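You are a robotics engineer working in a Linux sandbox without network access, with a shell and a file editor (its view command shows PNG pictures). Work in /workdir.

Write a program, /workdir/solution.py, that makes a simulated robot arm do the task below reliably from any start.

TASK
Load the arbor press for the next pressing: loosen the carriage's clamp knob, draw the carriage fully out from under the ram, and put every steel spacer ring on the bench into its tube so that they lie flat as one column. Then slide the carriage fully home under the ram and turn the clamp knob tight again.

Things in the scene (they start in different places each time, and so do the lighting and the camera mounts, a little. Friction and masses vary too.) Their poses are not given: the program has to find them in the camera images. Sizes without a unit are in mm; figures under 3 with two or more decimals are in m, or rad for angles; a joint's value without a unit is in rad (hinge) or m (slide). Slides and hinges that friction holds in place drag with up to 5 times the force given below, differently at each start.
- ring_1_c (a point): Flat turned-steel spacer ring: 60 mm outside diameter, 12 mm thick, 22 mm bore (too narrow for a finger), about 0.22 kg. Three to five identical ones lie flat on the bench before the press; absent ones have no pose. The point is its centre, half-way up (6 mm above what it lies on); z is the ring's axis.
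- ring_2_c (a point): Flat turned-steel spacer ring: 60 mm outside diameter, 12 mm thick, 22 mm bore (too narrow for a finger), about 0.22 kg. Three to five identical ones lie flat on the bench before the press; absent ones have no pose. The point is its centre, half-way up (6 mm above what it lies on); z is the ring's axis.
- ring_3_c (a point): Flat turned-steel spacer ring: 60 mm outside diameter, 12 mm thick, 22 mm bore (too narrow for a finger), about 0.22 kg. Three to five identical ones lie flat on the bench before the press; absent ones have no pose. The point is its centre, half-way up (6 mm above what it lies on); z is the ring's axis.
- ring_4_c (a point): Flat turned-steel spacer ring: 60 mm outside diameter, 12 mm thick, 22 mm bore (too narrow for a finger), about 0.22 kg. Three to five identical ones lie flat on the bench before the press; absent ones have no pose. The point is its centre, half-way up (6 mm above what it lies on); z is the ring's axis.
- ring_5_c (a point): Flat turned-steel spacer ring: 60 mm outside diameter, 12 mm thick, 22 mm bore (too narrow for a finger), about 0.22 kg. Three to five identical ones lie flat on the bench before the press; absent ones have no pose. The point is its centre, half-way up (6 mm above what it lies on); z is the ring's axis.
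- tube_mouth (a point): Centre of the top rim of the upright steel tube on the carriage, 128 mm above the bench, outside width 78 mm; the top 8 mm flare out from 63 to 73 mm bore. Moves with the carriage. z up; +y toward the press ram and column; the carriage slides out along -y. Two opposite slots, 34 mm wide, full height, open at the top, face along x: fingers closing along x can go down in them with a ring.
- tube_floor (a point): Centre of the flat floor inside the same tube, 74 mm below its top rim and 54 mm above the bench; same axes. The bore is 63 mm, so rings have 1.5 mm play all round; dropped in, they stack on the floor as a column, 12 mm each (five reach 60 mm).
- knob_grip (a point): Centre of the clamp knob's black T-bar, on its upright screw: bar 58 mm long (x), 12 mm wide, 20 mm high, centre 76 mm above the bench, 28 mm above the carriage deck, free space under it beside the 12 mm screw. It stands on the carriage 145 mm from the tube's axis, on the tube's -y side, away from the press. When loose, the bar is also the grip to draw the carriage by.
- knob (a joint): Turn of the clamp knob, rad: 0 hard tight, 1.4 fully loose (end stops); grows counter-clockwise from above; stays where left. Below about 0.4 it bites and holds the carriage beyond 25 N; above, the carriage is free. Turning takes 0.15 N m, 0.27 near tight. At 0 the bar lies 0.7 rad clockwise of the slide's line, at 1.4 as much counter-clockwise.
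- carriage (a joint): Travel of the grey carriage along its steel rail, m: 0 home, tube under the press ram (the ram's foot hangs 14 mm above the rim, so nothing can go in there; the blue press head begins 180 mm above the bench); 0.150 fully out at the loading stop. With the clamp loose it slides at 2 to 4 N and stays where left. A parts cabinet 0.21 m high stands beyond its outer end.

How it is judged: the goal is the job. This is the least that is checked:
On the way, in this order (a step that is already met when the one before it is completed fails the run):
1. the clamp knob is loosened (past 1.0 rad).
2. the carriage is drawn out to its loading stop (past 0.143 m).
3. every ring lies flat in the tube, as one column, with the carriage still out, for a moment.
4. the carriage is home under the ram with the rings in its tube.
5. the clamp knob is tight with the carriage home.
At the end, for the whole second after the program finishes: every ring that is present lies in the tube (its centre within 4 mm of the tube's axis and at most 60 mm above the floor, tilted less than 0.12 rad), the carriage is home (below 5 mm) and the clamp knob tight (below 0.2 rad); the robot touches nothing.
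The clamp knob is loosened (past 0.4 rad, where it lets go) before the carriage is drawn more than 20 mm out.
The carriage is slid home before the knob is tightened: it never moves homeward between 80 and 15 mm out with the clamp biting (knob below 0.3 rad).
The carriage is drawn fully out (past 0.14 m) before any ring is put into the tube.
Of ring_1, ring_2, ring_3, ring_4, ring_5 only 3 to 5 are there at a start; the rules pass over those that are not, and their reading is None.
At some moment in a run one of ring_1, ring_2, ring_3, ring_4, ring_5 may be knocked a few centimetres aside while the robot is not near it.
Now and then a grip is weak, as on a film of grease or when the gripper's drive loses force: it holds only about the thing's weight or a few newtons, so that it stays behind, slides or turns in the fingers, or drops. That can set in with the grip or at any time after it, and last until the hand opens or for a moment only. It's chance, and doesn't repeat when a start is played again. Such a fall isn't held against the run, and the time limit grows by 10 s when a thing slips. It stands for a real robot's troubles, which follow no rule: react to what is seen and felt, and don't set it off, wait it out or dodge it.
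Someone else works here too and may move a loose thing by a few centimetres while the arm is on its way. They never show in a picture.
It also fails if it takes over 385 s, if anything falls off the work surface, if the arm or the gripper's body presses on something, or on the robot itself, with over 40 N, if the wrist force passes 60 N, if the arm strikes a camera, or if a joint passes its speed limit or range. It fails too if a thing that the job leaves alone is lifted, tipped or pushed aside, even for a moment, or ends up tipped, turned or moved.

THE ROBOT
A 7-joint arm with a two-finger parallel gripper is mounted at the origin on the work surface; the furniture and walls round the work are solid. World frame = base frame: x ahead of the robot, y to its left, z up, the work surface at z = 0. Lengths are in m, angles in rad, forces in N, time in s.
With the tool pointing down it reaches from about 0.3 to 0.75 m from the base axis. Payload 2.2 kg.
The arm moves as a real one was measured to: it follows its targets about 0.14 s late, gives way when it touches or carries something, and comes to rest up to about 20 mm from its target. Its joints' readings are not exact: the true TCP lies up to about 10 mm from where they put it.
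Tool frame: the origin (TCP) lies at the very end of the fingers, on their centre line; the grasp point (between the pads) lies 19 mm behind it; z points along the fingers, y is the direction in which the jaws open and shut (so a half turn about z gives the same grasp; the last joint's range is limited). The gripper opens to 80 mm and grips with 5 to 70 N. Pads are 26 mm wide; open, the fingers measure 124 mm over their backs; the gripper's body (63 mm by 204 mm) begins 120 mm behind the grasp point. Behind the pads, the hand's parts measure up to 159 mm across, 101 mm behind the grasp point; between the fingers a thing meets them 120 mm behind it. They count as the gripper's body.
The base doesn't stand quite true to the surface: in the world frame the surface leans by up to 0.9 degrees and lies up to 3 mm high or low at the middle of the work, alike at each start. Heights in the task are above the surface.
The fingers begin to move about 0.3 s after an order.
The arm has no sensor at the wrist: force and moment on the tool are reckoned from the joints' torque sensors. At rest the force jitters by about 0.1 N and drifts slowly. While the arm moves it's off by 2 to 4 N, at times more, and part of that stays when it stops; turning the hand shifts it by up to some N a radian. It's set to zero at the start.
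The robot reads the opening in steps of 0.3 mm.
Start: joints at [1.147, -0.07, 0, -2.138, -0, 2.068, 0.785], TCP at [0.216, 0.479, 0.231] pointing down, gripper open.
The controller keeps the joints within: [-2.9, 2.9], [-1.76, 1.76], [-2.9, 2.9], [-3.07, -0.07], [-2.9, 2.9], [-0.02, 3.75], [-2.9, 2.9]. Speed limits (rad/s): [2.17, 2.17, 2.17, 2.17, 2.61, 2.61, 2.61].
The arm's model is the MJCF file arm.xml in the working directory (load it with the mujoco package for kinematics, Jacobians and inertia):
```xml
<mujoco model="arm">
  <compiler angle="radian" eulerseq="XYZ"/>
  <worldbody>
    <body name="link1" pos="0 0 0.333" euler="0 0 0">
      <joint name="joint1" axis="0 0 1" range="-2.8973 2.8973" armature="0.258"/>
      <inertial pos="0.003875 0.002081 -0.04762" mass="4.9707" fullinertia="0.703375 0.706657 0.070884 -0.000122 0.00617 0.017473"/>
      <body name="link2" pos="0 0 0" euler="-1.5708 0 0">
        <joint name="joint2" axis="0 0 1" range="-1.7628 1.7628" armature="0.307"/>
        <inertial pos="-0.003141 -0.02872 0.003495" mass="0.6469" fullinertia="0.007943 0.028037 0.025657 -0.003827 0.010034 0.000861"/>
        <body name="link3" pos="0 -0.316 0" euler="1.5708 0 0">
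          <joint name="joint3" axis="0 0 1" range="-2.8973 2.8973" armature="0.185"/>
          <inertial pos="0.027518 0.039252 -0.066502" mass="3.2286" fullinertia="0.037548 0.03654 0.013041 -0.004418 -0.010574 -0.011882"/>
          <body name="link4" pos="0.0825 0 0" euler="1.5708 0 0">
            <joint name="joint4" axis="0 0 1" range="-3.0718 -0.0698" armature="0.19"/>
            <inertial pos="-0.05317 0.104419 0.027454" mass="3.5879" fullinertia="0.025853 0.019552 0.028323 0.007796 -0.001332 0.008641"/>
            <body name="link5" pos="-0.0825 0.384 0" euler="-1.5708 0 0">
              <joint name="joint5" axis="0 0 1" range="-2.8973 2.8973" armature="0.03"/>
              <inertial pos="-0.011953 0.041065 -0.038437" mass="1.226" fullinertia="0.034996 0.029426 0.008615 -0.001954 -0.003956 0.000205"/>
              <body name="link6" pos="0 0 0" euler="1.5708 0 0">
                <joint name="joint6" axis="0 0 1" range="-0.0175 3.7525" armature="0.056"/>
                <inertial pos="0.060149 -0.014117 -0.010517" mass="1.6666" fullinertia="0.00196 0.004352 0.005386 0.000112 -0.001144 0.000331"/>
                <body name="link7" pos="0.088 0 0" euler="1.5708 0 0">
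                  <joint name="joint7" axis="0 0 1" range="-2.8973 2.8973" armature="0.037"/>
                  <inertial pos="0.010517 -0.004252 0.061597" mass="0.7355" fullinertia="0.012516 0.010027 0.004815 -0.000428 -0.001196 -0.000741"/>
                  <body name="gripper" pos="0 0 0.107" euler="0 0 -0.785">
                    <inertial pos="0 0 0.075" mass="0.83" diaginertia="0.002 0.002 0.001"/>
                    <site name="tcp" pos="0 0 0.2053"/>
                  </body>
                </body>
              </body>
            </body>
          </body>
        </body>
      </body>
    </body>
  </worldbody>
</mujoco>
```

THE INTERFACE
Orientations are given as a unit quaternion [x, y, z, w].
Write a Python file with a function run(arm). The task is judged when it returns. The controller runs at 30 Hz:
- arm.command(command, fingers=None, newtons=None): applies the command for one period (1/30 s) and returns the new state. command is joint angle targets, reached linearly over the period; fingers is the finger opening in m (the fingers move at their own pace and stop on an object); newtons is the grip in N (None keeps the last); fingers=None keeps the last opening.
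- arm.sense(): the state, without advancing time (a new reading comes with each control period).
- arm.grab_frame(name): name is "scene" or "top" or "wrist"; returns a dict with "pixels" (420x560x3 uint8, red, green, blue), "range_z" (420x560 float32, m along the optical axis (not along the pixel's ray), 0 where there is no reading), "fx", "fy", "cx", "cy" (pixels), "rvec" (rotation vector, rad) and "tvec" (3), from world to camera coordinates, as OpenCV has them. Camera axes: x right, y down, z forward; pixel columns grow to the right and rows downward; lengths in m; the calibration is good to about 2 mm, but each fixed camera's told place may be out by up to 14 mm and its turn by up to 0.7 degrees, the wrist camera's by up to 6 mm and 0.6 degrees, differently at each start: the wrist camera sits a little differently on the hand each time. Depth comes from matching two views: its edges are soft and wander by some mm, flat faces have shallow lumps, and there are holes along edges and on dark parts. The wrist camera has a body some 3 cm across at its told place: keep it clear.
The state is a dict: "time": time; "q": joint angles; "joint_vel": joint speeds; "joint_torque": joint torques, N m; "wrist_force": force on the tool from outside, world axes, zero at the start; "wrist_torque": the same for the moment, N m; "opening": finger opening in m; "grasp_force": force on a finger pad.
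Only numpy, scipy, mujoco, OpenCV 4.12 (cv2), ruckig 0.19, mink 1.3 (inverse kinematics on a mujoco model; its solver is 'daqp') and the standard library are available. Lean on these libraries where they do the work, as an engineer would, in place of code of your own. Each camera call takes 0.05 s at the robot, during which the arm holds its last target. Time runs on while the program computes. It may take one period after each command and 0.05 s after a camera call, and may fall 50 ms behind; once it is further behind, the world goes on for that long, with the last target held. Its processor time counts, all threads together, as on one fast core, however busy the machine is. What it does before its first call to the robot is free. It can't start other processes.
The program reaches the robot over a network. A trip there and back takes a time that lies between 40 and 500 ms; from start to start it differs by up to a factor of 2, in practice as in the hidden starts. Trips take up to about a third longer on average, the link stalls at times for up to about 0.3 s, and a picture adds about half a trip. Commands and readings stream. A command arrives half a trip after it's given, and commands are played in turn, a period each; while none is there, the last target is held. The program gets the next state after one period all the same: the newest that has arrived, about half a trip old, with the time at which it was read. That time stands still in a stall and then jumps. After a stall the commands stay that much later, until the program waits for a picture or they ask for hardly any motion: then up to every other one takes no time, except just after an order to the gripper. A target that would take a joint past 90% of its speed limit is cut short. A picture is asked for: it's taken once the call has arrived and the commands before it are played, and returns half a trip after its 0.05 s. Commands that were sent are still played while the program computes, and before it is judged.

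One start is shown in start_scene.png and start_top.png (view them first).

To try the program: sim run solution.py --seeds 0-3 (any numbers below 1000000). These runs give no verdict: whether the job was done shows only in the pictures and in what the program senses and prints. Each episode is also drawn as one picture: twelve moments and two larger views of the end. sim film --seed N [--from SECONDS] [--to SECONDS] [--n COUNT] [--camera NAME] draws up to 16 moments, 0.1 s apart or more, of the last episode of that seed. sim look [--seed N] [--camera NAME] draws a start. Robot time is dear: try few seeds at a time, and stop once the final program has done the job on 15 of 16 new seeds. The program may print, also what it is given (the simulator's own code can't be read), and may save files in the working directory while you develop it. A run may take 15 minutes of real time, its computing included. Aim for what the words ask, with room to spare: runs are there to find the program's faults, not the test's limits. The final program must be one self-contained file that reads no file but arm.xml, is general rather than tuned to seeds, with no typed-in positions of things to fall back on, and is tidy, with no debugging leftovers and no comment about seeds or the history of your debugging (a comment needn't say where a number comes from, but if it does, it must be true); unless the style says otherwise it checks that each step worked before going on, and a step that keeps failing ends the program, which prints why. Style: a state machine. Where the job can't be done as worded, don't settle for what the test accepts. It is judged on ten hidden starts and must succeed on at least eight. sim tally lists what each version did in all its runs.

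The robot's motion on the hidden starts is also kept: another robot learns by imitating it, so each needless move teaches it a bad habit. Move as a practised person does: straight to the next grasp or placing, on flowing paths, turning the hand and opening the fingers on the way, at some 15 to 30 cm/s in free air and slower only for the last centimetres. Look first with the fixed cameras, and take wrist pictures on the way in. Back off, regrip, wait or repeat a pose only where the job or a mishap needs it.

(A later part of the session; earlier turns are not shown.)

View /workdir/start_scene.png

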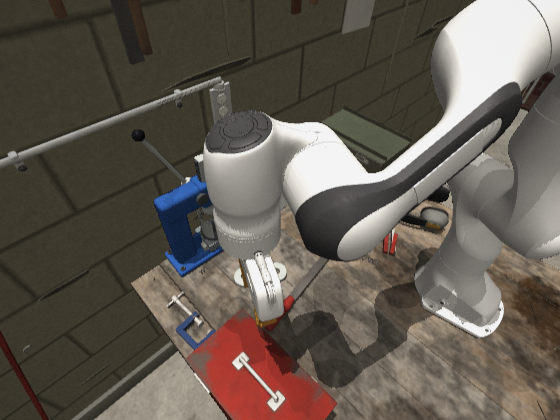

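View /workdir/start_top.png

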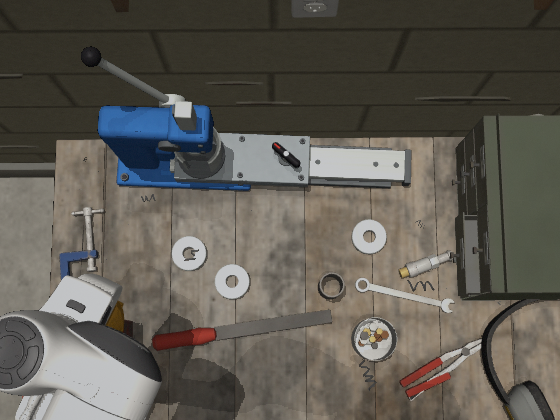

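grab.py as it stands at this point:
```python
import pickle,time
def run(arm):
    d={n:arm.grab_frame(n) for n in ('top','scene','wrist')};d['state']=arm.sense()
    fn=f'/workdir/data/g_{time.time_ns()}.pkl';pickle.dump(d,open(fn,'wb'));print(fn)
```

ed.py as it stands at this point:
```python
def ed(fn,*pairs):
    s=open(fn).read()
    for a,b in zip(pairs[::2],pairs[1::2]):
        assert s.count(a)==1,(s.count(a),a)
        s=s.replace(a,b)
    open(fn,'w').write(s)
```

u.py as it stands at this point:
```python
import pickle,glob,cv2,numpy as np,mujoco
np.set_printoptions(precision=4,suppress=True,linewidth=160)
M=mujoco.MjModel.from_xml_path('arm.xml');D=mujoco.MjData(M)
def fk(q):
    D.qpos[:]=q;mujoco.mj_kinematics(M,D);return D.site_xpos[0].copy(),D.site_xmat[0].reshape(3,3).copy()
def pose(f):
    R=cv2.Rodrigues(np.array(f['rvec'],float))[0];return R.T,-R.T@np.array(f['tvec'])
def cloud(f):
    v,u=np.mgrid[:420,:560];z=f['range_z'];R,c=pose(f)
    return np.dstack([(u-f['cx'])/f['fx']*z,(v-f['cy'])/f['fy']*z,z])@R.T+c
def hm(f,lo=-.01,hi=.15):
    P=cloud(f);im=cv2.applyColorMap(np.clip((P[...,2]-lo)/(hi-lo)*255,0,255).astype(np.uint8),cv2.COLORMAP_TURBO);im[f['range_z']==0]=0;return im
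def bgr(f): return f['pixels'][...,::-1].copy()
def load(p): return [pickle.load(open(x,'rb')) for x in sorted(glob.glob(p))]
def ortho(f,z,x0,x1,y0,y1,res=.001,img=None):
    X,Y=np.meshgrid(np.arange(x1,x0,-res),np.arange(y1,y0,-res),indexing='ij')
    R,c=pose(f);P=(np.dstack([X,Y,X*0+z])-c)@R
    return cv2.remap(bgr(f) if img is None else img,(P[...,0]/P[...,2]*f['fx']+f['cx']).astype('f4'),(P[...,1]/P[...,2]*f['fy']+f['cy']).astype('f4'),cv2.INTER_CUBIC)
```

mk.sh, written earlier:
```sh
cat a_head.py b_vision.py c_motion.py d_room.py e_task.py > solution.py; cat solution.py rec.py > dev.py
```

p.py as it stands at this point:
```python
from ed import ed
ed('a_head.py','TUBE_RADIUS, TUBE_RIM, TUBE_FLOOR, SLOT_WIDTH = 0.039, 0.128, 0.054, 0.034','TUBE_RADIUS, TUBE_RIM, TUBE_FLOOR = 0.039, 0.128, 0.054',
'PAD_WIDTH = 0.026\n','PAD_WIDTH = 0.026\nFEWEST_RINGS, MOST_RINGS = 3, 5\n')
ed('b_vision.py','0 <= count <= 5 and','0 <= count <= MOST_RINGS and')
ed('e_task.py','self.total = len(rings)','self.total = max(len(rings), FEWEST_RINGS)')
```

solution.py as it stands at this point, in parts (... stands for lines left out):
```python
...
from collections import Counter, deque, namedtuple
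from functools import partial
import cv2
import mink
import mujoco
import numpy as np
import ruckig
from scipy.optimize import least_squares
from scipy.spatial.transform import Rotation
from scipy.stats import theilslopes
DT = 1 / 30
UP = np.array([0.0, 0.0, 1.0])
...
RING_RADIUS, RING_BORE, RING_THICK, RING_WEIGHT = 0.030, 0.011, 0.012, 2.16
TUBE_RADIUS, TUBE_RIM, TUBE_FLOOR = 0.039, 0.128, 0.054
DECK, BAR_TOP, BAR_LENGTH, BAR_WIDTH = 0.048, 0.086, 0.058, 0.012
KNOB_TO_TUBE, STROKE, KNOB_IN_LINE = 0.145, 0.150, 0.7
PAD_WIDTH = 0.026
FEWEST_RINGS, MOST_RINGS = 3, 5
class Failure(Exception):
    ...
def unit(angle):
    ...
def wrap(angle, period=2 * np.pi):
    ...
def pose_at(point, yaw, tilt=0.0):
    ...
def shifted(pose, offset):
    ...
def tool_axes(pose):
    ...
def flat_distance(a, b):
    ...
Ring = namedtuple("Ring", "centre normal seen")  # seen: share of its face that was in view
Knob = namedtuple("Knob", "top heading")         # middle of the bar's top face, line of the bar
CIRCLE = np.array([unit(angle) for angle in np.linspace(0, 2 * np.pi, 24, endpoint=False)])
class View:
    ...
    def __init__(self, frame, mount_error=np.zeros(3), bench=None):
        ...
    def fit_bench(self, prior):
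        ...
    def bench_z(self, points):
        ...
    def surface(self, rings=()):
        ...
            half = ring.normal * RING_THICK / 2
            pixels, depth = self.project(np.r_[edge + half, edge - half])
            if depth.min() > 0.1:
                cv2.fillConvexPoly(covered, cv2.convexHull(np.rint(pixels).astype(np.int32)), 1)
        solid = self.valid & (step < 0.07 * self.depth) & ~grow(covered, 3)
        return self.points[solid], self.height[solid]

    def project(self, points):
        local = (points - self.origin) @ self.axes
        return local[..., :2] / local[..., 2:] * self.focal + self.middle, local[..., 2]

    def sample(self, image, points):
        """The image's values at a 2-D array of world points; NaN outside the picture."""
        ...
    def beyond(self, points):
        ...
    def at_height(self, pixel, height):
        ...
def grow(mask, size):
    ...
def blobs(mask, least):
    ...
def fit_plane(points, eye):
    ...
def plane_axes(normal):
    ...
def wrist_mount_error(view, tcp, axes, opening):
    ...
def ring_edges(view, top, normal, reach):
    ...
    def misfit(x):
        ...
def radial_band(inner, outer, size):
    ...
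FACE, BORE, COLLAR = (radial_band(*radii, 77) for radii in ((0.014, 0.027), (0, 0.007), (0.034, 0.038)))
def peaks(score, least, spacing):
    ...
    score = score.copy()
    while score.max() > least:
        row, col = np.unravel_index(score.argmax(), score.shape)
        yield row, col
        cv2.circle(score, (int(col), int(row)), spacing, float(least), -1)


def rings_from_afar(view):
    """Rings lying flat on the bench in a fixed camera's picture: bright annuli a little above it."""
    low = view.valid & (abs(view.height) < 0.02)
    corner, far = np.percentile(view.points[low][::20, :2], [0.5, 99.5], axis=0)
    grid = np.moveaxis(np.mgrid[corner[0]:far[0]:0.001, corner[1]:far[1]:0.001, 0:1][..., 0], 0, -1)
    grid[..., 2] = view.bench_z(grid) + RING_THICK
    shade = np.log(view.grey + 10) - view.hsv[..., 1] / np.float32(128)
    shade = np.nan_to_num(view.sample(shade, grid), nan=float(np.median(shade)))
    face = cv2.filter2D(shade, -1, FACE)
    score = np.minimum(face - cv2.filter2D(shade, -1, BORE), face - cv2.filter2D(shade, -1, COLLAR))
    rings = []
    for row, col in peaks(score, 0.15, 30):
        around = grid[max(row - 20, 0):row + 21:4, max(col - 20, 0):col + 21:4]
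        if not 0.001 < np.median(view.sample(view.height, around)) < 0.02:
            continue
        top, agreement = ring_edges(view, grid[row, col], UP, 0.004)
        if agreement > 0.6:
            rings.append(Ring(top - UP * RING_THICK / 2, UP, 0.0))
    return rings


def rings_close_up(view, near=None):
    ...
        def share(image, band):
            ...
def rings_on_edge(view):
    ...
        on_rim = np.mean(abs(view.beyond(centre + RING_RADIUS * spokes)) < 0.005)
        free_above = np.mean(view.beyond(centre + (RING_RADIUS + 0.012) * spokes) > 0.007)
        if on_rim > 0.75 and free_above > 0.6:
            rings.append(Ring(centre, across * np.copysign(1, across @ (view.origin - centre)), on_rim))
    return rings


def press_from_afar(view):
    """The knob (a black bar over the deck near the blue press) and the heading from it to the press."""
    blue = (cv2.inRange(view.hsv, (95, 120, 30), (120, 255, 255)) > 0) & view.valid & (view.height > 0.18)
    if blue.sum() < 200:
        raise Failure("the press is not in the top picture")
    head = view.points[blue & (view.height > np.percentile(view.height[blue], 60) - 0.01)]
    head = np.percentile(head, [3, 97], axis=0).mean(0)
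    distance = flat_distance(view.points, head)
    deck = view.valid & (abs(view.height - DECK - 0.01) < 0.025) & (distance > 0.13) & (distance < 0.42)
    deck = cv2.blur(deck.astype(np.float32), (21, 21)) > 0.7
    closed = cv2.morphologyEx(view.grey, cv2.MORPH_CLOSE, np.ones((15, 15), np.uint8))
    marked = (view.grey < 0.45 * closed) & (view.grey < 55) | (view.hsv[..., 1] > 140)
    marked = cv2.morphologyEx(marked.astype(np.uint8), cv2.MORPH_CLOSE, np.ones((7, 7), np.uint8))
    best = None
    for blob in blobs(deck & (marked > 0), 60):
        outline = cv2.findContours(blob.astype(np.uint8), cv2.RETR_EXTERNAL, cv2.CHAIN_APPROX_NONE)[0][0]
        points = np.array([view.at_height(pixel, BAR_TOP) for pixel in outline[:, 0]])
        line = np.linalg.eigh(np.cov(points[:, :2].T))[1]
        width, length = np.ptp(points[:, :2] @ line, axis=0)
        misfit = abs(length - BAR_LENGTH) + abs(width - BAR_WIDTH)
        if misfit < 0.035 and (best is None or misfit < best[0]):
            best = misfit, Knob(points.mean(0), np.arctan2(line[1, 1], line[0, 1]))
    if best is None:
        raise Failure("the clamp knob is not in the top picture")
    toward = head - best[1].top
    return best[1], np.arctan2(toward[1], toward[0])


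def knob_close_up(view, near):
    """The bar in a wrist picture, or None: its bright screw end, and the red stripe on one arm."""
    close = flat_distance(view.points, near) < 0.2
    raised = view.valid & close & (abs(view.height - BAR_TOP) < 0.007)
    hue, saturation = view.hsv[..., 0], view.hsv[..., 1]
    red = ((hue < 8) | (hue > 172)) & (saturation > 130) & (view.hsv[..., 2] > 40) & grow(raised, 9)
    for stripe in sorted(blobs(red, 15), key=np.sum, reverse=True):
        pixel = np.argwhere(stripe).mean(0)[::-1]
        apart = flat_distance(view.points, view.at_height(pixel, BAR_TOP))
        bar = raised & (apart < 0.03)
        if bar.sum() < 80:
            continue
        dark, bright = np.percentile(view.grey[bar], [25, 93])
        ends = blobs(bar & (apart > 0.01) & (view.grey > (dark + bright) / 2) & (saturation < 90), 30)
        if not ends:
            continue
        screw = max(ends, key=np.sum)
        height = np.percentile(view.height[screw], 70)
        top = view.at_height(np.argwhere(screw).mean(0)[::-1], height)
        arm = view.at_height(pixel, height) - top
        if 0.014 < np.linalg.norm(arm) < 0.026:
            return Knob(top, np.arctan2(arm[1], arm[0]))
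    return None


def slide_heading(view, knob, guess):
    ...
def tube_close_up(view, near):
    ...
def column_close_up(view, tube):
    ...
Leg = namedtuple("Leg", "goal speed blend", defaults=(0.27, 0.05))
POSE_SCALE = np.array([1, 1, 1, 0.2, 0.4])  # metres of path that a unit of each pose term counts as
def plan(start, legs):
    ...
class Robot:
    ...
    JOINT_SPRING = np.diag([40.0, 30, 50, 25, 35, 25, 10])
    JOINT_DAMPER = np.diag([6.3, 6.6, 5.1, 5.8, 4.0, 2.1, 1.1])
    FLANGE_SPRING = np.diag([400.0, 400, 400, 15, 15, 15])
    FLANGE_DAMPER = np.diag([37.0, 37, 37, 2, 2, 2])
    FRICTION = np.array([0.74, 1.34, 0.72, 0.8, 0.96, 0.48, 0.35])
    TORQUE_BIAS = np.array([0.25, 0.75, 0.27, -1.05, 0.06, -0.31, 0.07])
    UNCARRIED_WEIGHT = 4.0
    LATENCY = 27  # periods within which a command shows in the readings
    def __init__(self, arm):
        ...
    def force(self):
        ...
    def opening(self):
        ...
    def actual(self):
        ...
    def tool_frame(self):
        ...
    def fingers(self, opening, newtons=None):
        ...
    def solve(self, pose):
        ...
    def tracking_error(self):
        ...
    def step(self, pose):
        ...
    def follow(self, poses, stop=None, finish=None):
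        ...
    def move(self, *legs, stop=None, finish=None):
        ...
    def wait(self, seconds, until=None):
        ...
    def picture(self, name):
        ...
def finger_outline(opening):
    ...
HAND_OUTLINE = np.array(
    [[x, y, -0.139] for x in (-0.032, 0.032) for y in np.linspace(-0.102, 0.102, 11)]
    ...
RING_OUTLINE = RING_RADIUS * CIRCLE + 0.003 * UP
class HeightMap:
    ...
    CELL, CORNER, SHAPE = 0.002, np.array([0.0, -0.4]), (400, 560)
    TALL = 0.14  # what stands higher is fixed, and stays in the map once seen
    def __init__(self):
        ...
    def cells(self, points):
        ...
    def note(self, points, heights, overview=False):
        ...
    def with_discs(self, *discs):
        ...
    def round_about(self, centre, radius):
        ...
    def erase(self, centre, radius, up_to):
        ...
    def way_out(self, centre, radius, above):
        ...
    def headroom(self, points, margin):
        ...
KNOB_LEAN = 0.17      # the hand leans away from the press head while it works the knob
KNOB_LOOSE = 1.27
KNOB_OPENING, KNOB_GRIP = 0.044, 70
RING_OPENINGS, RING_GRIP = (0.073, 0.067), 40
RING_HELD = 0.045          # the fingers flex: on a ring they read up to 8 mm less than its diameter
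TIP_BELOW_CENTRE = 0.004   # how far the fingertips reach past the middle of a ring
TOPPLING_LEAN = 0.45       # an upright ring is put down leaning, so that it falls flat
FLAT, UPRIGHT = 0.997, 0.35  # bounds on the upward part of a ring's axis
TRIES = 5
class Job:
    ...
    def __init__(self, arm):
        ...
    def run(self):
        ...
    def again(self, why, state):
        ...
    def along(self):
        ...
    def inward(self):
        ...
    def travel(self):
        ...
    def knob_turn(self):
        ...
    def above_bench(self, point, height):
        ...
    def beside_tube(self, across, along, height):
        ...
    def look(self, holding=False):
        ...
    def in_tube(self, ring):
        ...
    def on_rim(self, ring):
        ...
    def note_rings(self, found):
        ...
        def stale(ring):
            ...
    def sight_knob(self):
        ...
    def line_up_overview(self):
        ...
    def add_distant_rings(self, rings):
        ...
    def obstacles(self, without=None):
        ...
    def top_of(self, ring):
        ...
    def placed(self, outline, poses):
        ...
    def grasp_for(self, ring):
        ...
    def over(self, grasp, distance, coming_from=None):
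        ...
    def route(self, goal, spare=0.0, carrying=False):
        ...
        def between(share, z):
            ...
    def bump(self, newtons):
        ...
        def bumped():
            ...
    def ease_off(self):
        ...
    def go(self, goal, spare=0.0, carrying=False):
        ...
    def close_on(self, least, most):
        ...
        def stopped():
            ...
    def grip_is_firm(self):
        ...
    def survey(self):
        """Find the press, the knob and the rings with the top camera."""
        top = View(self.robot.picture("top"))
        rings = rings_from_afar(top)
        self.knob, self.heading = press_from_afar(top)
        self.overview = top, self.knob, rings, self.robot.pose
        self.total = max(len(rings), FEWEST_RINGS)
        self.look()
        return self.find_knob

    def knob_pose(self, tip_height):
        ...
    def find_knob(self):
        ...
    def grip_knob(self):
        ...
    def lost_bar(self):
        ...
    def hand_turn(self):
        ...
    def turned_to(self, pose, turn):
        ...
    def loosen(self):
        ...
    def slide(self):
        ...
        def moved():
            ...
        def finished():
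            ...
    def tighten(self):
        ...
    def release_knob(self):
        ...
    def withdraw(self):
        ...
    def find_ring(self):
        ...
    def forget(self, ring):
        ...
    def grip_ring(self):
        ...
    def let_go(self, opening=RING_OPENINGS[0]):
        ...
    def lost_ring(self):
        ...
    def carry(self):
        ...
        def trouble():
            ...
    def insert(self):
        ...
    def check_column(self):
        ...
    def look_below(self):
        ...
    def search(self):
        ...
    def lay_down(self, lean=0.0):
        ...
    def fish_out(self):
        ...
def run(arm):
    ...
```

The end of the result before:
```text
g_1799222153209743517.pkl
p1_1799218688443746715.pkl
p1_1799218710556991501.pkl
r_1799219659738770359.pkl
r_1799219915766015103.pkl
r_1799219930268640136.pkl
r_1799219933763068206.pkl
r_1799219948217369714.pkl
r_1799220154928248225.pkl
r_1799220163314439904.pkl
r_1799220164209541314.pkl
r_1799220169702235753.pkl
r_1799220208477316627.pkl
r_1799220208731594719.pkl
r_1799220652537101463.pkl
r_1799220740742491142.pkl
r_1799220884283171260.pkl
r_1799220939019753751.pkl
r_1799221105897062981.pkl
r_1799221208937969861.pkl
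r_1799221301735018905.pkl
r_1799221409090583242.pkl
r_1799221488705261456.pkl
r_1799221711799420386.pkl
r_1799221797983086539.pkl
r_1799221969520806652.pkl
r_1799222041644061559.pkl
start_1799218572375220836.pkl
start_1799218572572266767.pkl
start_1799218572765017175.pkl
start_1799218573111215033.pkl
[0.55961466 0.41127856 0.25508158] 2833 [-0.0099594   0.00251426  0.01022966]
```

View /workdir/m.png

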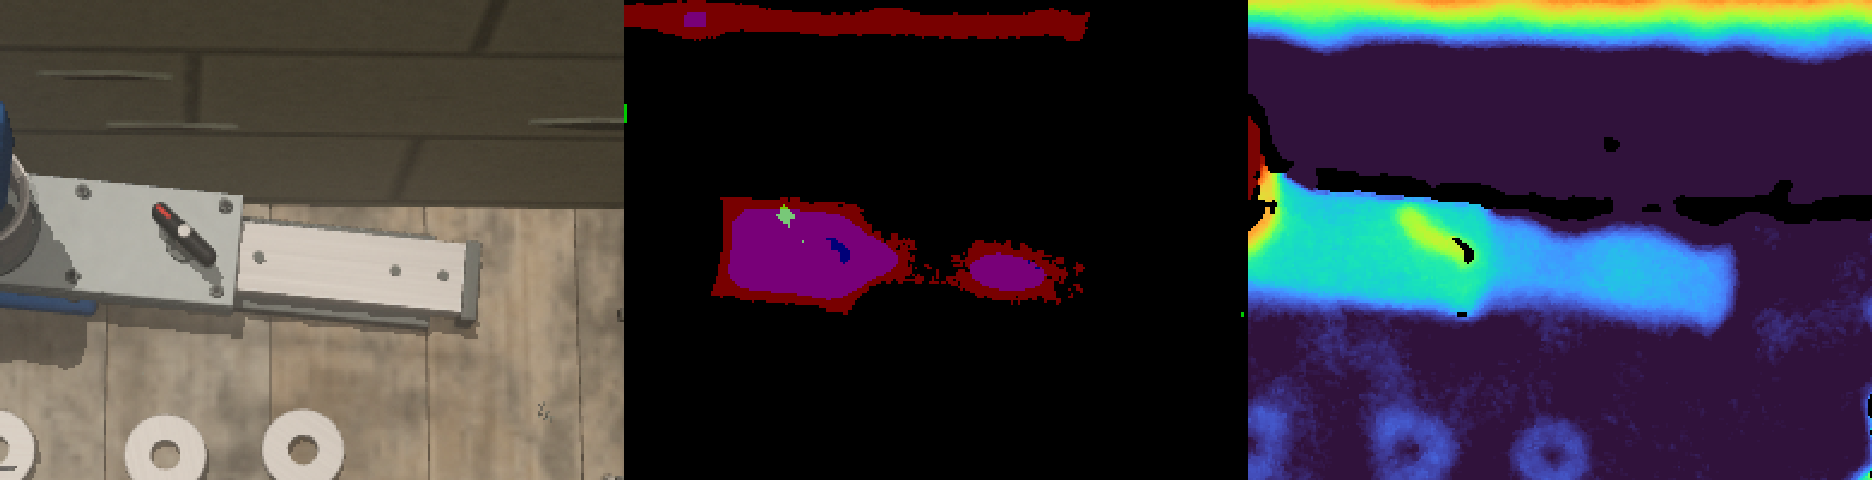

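```bash
cd /workdir && sim run grab.py --seeds 200-223 | tail -1; cat > t6.py <<'EOF'
import pickle,glob,cv2,numpy as np
o=[]
for f in sorted(glob.glob('data/g_*')):
    d=pickle.load(open(f,'rb'));o.append(cv2.resize(d['top']['pixels'][...,::-1],None,fx=.68,fy=.68,interpolation=cv2.INTER_AREA))
cv2.imwrite('m.png',np.vstack([np.hstack(o[i:i+5]) for i in range(0,25,5)]))
EOF
python t6.py
```

View /workdir/m.png

```text
24 run
```

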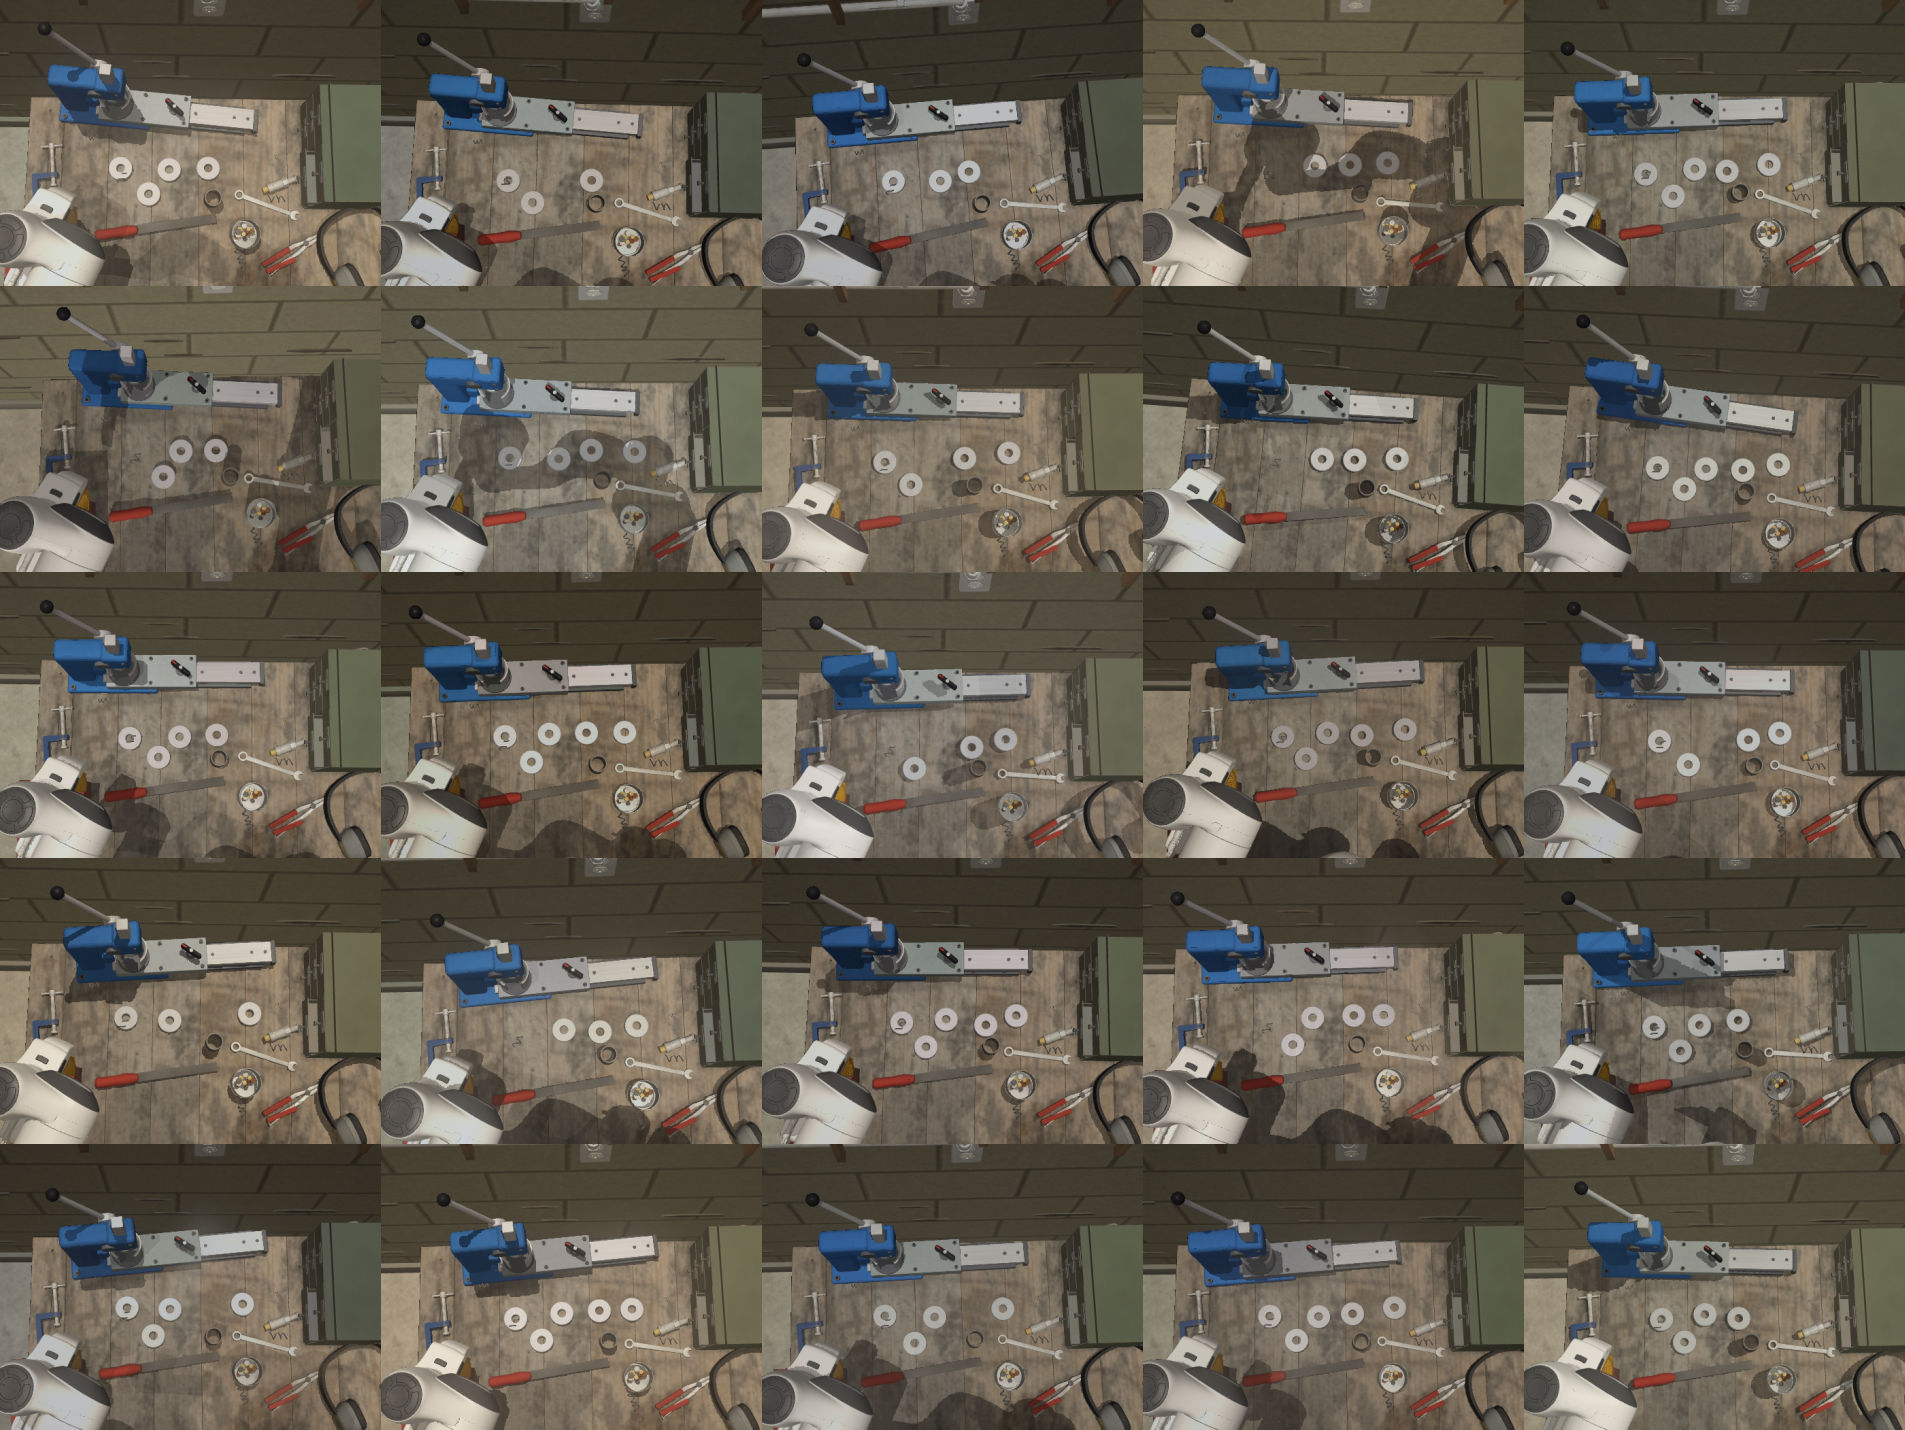

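```bash
cd /workdir && cp solution.py old_sol.py && cat > p.py <<'EOF'
s=open('b_vision.py').read()
a=s.index('    deck = cv2.blur(deck.astype');b=s.index('def knob_close_up')
s=s[:a]+'''    deck = cv2.blur(deck.astype(np.float32), (15, 15)) > 0.7
    if deck.sum() < 200:
        raise Failure("the carriage is not in the top picture")
    grid = view.level_grid(view.points[deck & view.valid], 0.04, BAR_TOP)
    shade = np.nan_to_num(view.sample(np.log(view.grey + 10), grid))
    over_deck = view.sample(deck, grid) > 0.5
    best = 0.0, None
    for heading in np.linspace(0, np.pi, 12, endpoint=False):
        arms, left, right, ends = (cv2.filter2D(shade, -1, part) for part in bar_templates(heading))
        score = (np.minimum(left, right) + 0.3 * ends - 1.3 * arms) * over_deck
        if score.max() > best[0]:
            best = score.max(), Knob(grid[np.unravel_index(score.argmax(), score.shape)], heading)
    if best[0] < 0.25:
        raise Failure("the clamp knob is not in the top picture")
    toward = head - best[1].top
    return best[1], np.arctan2(toward[1], toward[0])


'''+s[b:]
open('b_vision.py','w').write(s)
from ed import ed
ed('b_vision.py','''def press_from_afar(view):
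    """The knob (a black bar''','''def bar_templates(heading):
    """Templates, at 1 mm a pixel, of the bar's two arms, its left and right surroundings and those of its ends."""
    offsets = np.moveaxis(np.indices((77, 77)) - 38, 0, -1) / 1000
    along, across = abs(offsets @ unit(heading)[:2]), offsets @ unit(heading + np.pi / 2)[:2]
    on_line, on_arm = abs(across) < BAR_WIDTH / 2, (along > 0.008) & (along < BAR_LENGTH / 2)
    parts = (on_line & on_arm, on_arm & (abs(across - 0.012) < 0.004), on_arm & (abs(across + 0.012) < 0.004),
             on_line & (abs(along - BAR_LENGTH / 2 - 0.004) < 0.004))
    return [part.astype(np.float32) / part.sum() for part in parts]


def press_from_afar(view):
    """The knob (a dark bar''',
'''    low = view.valid & (abs(view.height) < 0.02)
    corner, far = np.percentile(view.points[low][::20, :2], [0.5, 99.5], axis=0)
    grid = np.moveaxis(np.mgrid[corner[0]:far[0]:0.001, corner[1]:far[1]:0.001, 0:1][..., 0], 0, -1)
    grid[..., 2] = view.bench_z(grid) + RING_THICK
''','''    grid = view.level_grid(view.points[view.valid & (abs(view.height) < 0.02)][::20], 0, RING_THICK)
''',
'''    def project(self''','''    def level_grid(self, points, border, height):
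        """Points 1 mm apart at a height above the bench, spanning the given ones and a border."""
        low, high = np.percentile(points[:, :2], [0.5, 99.5], axis=0) + [[-border], [border]]
        grid = np.moveaxis(np.mgrid[low[0]:high[0]:0.001, low[1]:high[1]:0.001, 0:1][..., 0], 0, -1)
        grid[..., 2] = self.bench_z(grid) + height
        return grid

    def project(self''')
EOF
python p.py; sh mk.sh; cat > t7.py <<'EOF'
import pickle,glob,cv2,numpy as np,time,old_sol
import solution as S
from solution import *
from u import fk
cv2.setNumThreads(1);np.set_printoptions(precision=1,suppress=True)
src=open('solution.py').read().replace("    if best[0] < 0.25:","    global SC;SC=best[0]\n    if best[0] < 0.25:").replace("        if agreement > 0.6:","        LOG.append((round(float(score[row,col]),2),round(float(agreement),2)))\n        if agreement > 0.6:")
G={'LOG':[]};exec(src,G)
truth=[4,3,3,3,5,3,4,4,3,5,4,5,3,5,4,3,3,5,4,4,4,5,4,5,4];o=[]
for f,n in zip(sorted(glob.glob('data/g_*')),truth):
    d=pickle.load(open(f,'rb'));v=View(d['top']);t=time.time();k,h=G['press_from_afar'](v);t=time.time()-t
    try: ok=(old_sol.press_from_afar(v)[0].top-k.top)[:2]*1000
    except Exception as e: ok='OLD FAILS'
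    G['LOG'].clear();r=G['rings_from_afar'](v);w=View(d['wrist']);m=wrist_mount_error(w,*fk(d['state']['q']),d['state']['opening'])
    print(f"{G['SC']:.2f} {t:.2f}s",ok,len(r),n,'' if len(r)==n else 'WRONG',None if m is None else m*1000,G['LOG'])
    im=cv2.resize(v.rgb[...,::-1],None,fx=3,fy=3,interpolation=cv2.INTER_CUBIC);p=(v.project(np.array([k.top,k.top+.029*unit(k.heading),k.top-.029*unit(k.heading)]))[0]*3+1).astype(int)
    for q in p:cv2.circle(im,tuple(map(int,q)),2,(0,255,0),-1)
    o.append(im[p[0,1]-90:p[0,1]+90,p[0,0]-120:p[0,0]+120])
cv2.imwrite('m.png',np.vstack([np.hstack(o[i:i+5]) for i in range(0,25,5)]))
EOF
python t7.py
```

View /workdir/m.png

```text
0.90 0.26s OLD FAILS 4 4  [ 0.8 -2.6 -0.5] [(0.78, 1.0), (0.66, 0.91), (0.64, 0.96), (0.63, 0.98), (0.42, 0.27), (0.24, 0.0), (0.21, 0.21), (0.2, 0.0), (0.18, 0.21), (0.16, 0.0), (0.15, 0.25)]
1.53 0.26s [ 0.4 -0.1] 3 3  [ 2.3  2.8 -1.5] [(0.82, 0.97), (0.63, 0.0), (0.56, 0.92), (0.55, 0.88), (0.33, 0.14), (0.27, 0.0), (0.24, 0.18), (0.22, 0.2), (0.21, 0.17), (0.2, 0.0), (0.2, 0.19), (0.2, 0.27), (0.2, 0.0), (0.19, 0.0), (0.16, 0.17), (0.16, 0.28), (0.15, 0.32)]
1.52 0.24s [ 0.5 -0.6] 3 3  [ 1.3  0.9 -2.3] [(0.92, 0.98), (0.67, 0.99), (0.61, 0.45), (0.61, 0.94), (0.25, 0.0), (0.23, 0.25), (0.22, 0.17), (0.22, 0.25), (0.21, 0.21), (0.2, 0.0), (0.2, 0.24), (0.19, 0.0), (0.19, 0.0), (0.18, 0.21), (0.18, 0.18), (0.18, 0.18), (0.17, 0.15), (0.17, 0.0), (0.16, 0.14)]
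0.54 0.26s [24.5 21.3] 3 3  [-0.3  1.  -5.7] [(0.84, 0.98), (0.75, 0.97), (0.6, 0.97), (0.29, 0.33), (0.22, 0.1), (0.18, 0.23), (0.18, 0.24), (0.18, 0.19), (0.17, 0.0), (0.17, 0.22), (0.17, 0.0), (0.16, 0.17), (0.16, 0.17), (0.15, 0.0), (0.15, 0.15)]
1.30 0.26s [ 0.6 -0.1] 5 5  [ 3.  -2.9 -4.2] [(0.92, 1.0), (0.87, 0.97), (0.62, 0.95), (0.6, 1.0), (0.6, 0.81), (0.44, 0.41), (0.33, 0.0), (0.26, 0.32), (0.21, 0.18), (0.2, 0.0), (0.2, 0.17), (0.2, 0.16), (0.19, 0.19), (0.19, 0.17), (0.18, 0.15), (0.18, 0.25), (0.18, 0.0), (0.16, 0.0), (0.16, 0.19), (0.15, 0.23)]
1.31 0.25s [-0.2 -0.3] 3 3  [3.5 4.9 2.7] [(1.06, 0.99), (0.81, 0.97), (0.75, 0.98), (0.24, 0.18), (0.23, 0.2), (0.22, 0.16), (0.19, 0.19), (0.19, 0.15), (0.18, 0.15), (0.18, 0.2), (0.16, 0.0), (0.16, 0.2), (0.16, 0.0), (0.16, 0.2)]
1.28 0.26s [-0.6 -0. ] 4 4  [ 2.2  0.7 -2. ] [(0.88, 0.98), (0.8, 0.99), (0.64, 1.0), (0.57, 0.96), (0.29, 0.18), (0.23, 0.0), (0.22, 0.22), (0.2, 0.22), (0.2, 0.21), (0.19, 0.32), (0.16, 0.0), (0.16, 0.12), (0.16, 0.22), (0.15, 0.23), (0.15, 0.0)]
0.69 0.36s [ 0.4 -0.8] 4 4  [ 0.9  3.8 -1. ] [(0.9, 1.0), (0.84, 0.99), (0.67, 0.99), (0.63, 0.96), (0.21, 0.5), (0.2, 0.23), (0.2, 0.24), (0.18, 0.18), (0.18, 0.19), (0.16, 0.09), (0.16, 0.17), (0.15, 0.19), (0.15, 0.24)]
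1.17 0.26s [-0.8  0.1] 3 3  [4.2 6.  1.6] [(1.05, 0.98), (1.0, 1.0), (0.83, 0.99), (0.27, 0.28), (0.27, 0.21), (0.26, 0.27), (0.24, 0.16), (0.2, 0.16), (0.19, 0.2), (0.19, 0.0), (0.18, 0.16), (0.18, 0.0), (0.18, 0.2), (0.18, 0.23), (0.18, 0.16), (0.17, 0.23), (0.17, 0.15), (0.17, 0.19), (0.16, 0.3), (0.16, 0.4), (0.15, 0.19), (0.15, 0.3)]
1.47 0.37s [-163.5 -476.9] 5 5  [1.7 0.4 2.4] [(0.93, 1.0), (0.83, 1.0), (0.71, 0.98), (0.71, 0.94), (0.69, 1.0), (0.43, 0.49), (0.28, 0.18), (0.2, 0.08), (0.2, 0.23), (0.18, 0.14), (0.18, 0.21), (0.18, 0.0), (0.17, 0.17), (0.16, 0.0), (0.15, 0.23)]
1.32 0.26s [ 0.2 -0.5] 4 4  [-2.4  2.5  4. ] [(0.82, 0.97), (0.64, 0.9), (0.62, 1.0), (0.62, 0.97), (0.41, 0.0), (0.28, 0.0), (0.24, 0.0), (0.22, 0.25), (0.2, 0.0), (0.2, 0.23), (0.2, 0.18), (0.19, 0.0), (0.19, 0.0), (0.18, 0.21), (0.18, 0.0), (0.18, 0.23), (0.17, 0.11), (0.17, 0.0), (0.16, 0.09), (0.16, 0.27), (0.16, 0.21), (0.16, 0.0), (0.16, 0.0), (0.15, 0.14)]
1.39 0.26s [-0.5  0.7] 5 5  [-2.8 -1.7 -1.1] [(1.15, 0.97), (1.03, 1.0), (0.93, 0.98), (0.92, 1.0), (0.82, 0.92), (0.57, 0.48), (0.31, 0.0), (0.29, 0.18), (0.28, 0.25), (0.26, 0.0), (0.22, 0.18), (0.2, 0.23), (0.19, 0.14), (0.19, 0.21), (0.19, 0.19), (0.18, 0.3), (0.18, 0.2), (0.18, 0.25), (0.17, 0.09), (0.17, 0.21), (0.17, 0.0), (0.16, 0.21)]
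1.30 0.36s [ 0.4 -0.1] 3 3  [1.3 3.3 0.6] [(0.95, 0.98), (0.92, 0.97), (0.73, 0.99), (0.26, 0.26), (0.22, 0.17), (0.2, 0.23), (0.19, 0.23), (0.18, 0.0), (0.17, 0.0), (0.17, 0.0), (0.17, 0.25), (0.16, 0.25), (0.16, 0.17), (0.15, 0.17)]
0.77 0.26s [ 0.3 -0.4] 5 5  [ 3.9 -5.4 -0.9] [(0.78, 1.0), (0.76, 0.99), (0.57, 0.96), (0.54, 1.0), (0.49, 0.94), (0.31, 0.12), (0.28, 0.42), (0.18, 0.0), (0.17, 0.22), (0.17, 0.18), (0.16, 0.19), (0.16, 0.19), (0.16, 0.2), (0.16, 0.1), (0.15, 0.0), (0.15, 0.21)]
0.94 0.35s [ 2.1 -1.3] 4 4  [-0.3 -0.4  0.7] [(1.04, 1.0), (0.92, 1.0), (0.78, 1.0), (0.7, 0.94), (0.51, 0.5), (0.3, 0.23), (0.24, 0.0), (0.23, 0.0), (0.22, 0.19), (0.2, 0.18), (0.18, 0.0), (0.17, 0.19), (0.17, 0.11), (0.17, 0.34), (0.17, 0.0), (0.17, 0.26), (0.17, 0.16), (0.17, 0.16), (0.16, 0.19), (0.15, 0.0)]
1.03 0.35s [-1.6 -0.3] 3 3  [ 0.6  2.5 -1.6] [(0.91, 1.0), (0.75, 0.97), (0.68, 0.95), (0.39, 0.5), (0.31, 0.21), (0.26, 0.24), (0.22, 0.17), (0.2, 0.14), (0.17, 0.21), (0.17, 0.15), (0.17, 0.23), (0.17, 0.22), (0.16, 0.08), (0.15, 0.25)]
0.95 0.26s [ 0.6 -1. ] 3 3  [-1.1  2.9 -0.4] [(0.81, 0.99), (0.68, 0.98), (0.57, 0.96), (0.55, 0.43), (0.3, 0.16), (0.21, 0.18), (0.21, 0.21), (0.19, 0.14), (0.19, 0.0), (0.17, 0.31), (0.15, 0.18)]
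1.11 0.25s [ 0.3 -0.8] 5 5  [-2.3  4.9 -2.6] [(1.0, 0.98), (0.91, 1.0), (0.76, 1.0), (0.73, 1.0), (0.66, 0.97), (0.47, 0.57), (0.3, 0.0), (0.29, 0.25), (0.23, 0.0), (0.21, 0.34), (0.2, 0.21), (0.2, 0.23), (0.2, 0.25), (0.19, 0.0), (0.18, 0.0), (0.17, 0.23), (0.17, 0.0), (0.17, 0.17), (0.17, 0.17), (0.16, 0.0), (0.16, 0.36), (0.15, 0.23)]
1.31 0.25s [-0.5 -0.5] 4 4  [-1.6 -0.6 -1.8] [(0.89, 1.0), (0.66, 0.97), (0.65, 0.99), (0.63, 0.98), (0.49, 0.48), (0.25, 0.18), (0.22, 0.22), (0.2, 0.26), (0.2, 0.31), (0.19, 0.09), (0.18, 0.17), (0.17, 0.0), (0.16, 0.19), (0.16, 0.1), (0.15, 0.12), (0.15, 0.0), (0.15, 0.21), (0.15, 0.14)]
1.26 0.25s [-2.  -2.8] 4 4  [-2.6  2.2 -1.5] [(1.03, 0.99), (0.81, 1.0), (0.78, 1.0), (0.76, 0.93), (0.26, 0.36), (0.25, 0.26), (0.24, 0.25), (0.23, 0.24), (0.22, 0.19), (0.22, 0.24), (0.22, 0.31), (0.21, 0.09), (0.21, 0.26), (0.18, 0.17), (0.18, 0.29), (0.18, 0.26), (0.17, 0.19), (0.16, 0.18), (0.15, 0.19), (0.15, 0.17), (0.15, 0.29)]
0.62 0.14s [ 9.7 11.9] 4 4  [-0.5  0.9  2.5] [(0.88, 1.0), (0.75, 0.89), (0.75, 1.0), (0.74, 0.99), (0.46, 0.41), (0.31, 0.18), (0.21, 0.0), (0.21, 0.21), (0.2, 0.0), (0.2, 0.23), (0.18, 0.16), (0.18, 0.23), (0.17, 0.18), (0.16, 0.0), (0.16, 0.0)]
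0.70 0.25s [-0.1 -1.9] 5 5  [ 4.8  2.9 -1.2] [(0.89, 1.0), (0.8, 0.99), (0.75, 1.0), (0.72, 1.0), (0.72, 0.98), (0.38, 0.46), (0.23, 0.0), (0.23, 0.2), (0.21, 0.0), (0.2, 0.16), (0.19, 0.17), (0.19, 0.25), (0.17, 0.23)]
1.10 0.27s [ 0.5 -0.2] 4 4  [1.5 3.3 1.1] [(0.68, 1.0), (0.65, 0.95), (0.59, 0.99), (0.58, 0.92), (0.45, 0.46), (0.29, 0.2), (0.24, 0.19), (0.21, 0.18), (0.21, 0.25), (0.21, 0.23), (0.18, 0.21), (0.17, 0.0), (0.16, 0.28), (0.16, 0.19), (0.15, 0.24)]
0.89 0.27s [ 0.1 -1.9] 5 5  [-3.6 -2.4  1.9] [(0.84, 1.0), (0.76, 1.0), (0.67, 1.0), (0.61, 1.0), (0.6, 0.97), (0.47, 0.47), (0.21, 0.0), (0.2, 0.2), (0.2, 0.18), (0.2, 0.0), (0.19, 0.0), (0.17, 0.21), (0.16, 0.17), (0.16, 0.25), (0.16, 0.18), (0.15, 0.22), (0.15, 0.14)]
1.24 0.26s [-2.8  0.8] 4 4  [-0.1 -1.3 -3. ] [(0.93, 0.99), (0.72, 0.99), (0.67, 1.0), (0.63, 0.94), (0.21, 0.19), (0.2, 0.2), (0.2, 0.47), (0.2, 0.21), (0.2, 0.14), (0.19, 0.23), (0.18, 0.28), (0.18, 0.22), (0.18, 0.15), (0.17, 0.23), (0.16, 0.0), (0.16, 0.11), (0.16, 0.0), (0.16, 0.18), (0.15, 0.25), (0.15, 0.16)]
Traceback (most recent call last):
  File "/workdir/t7.py", line 18, in <module>
    cv2.imwrite('m.png',np.vstack([np.hstack(o[i:i+5]) for i in range(0,25,5)]))
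                        ~~~~~~~~~^^^^^^^^^^^^^^^^^^^^^^^^^^^^^^^^^^^^^^^^^^^^^^
ValueError: all the input array dimensions except for the concatenation axis must match exactly, but along dimension 1, the array at index 0 has size 1200 and the array at index 1 has size 960
```

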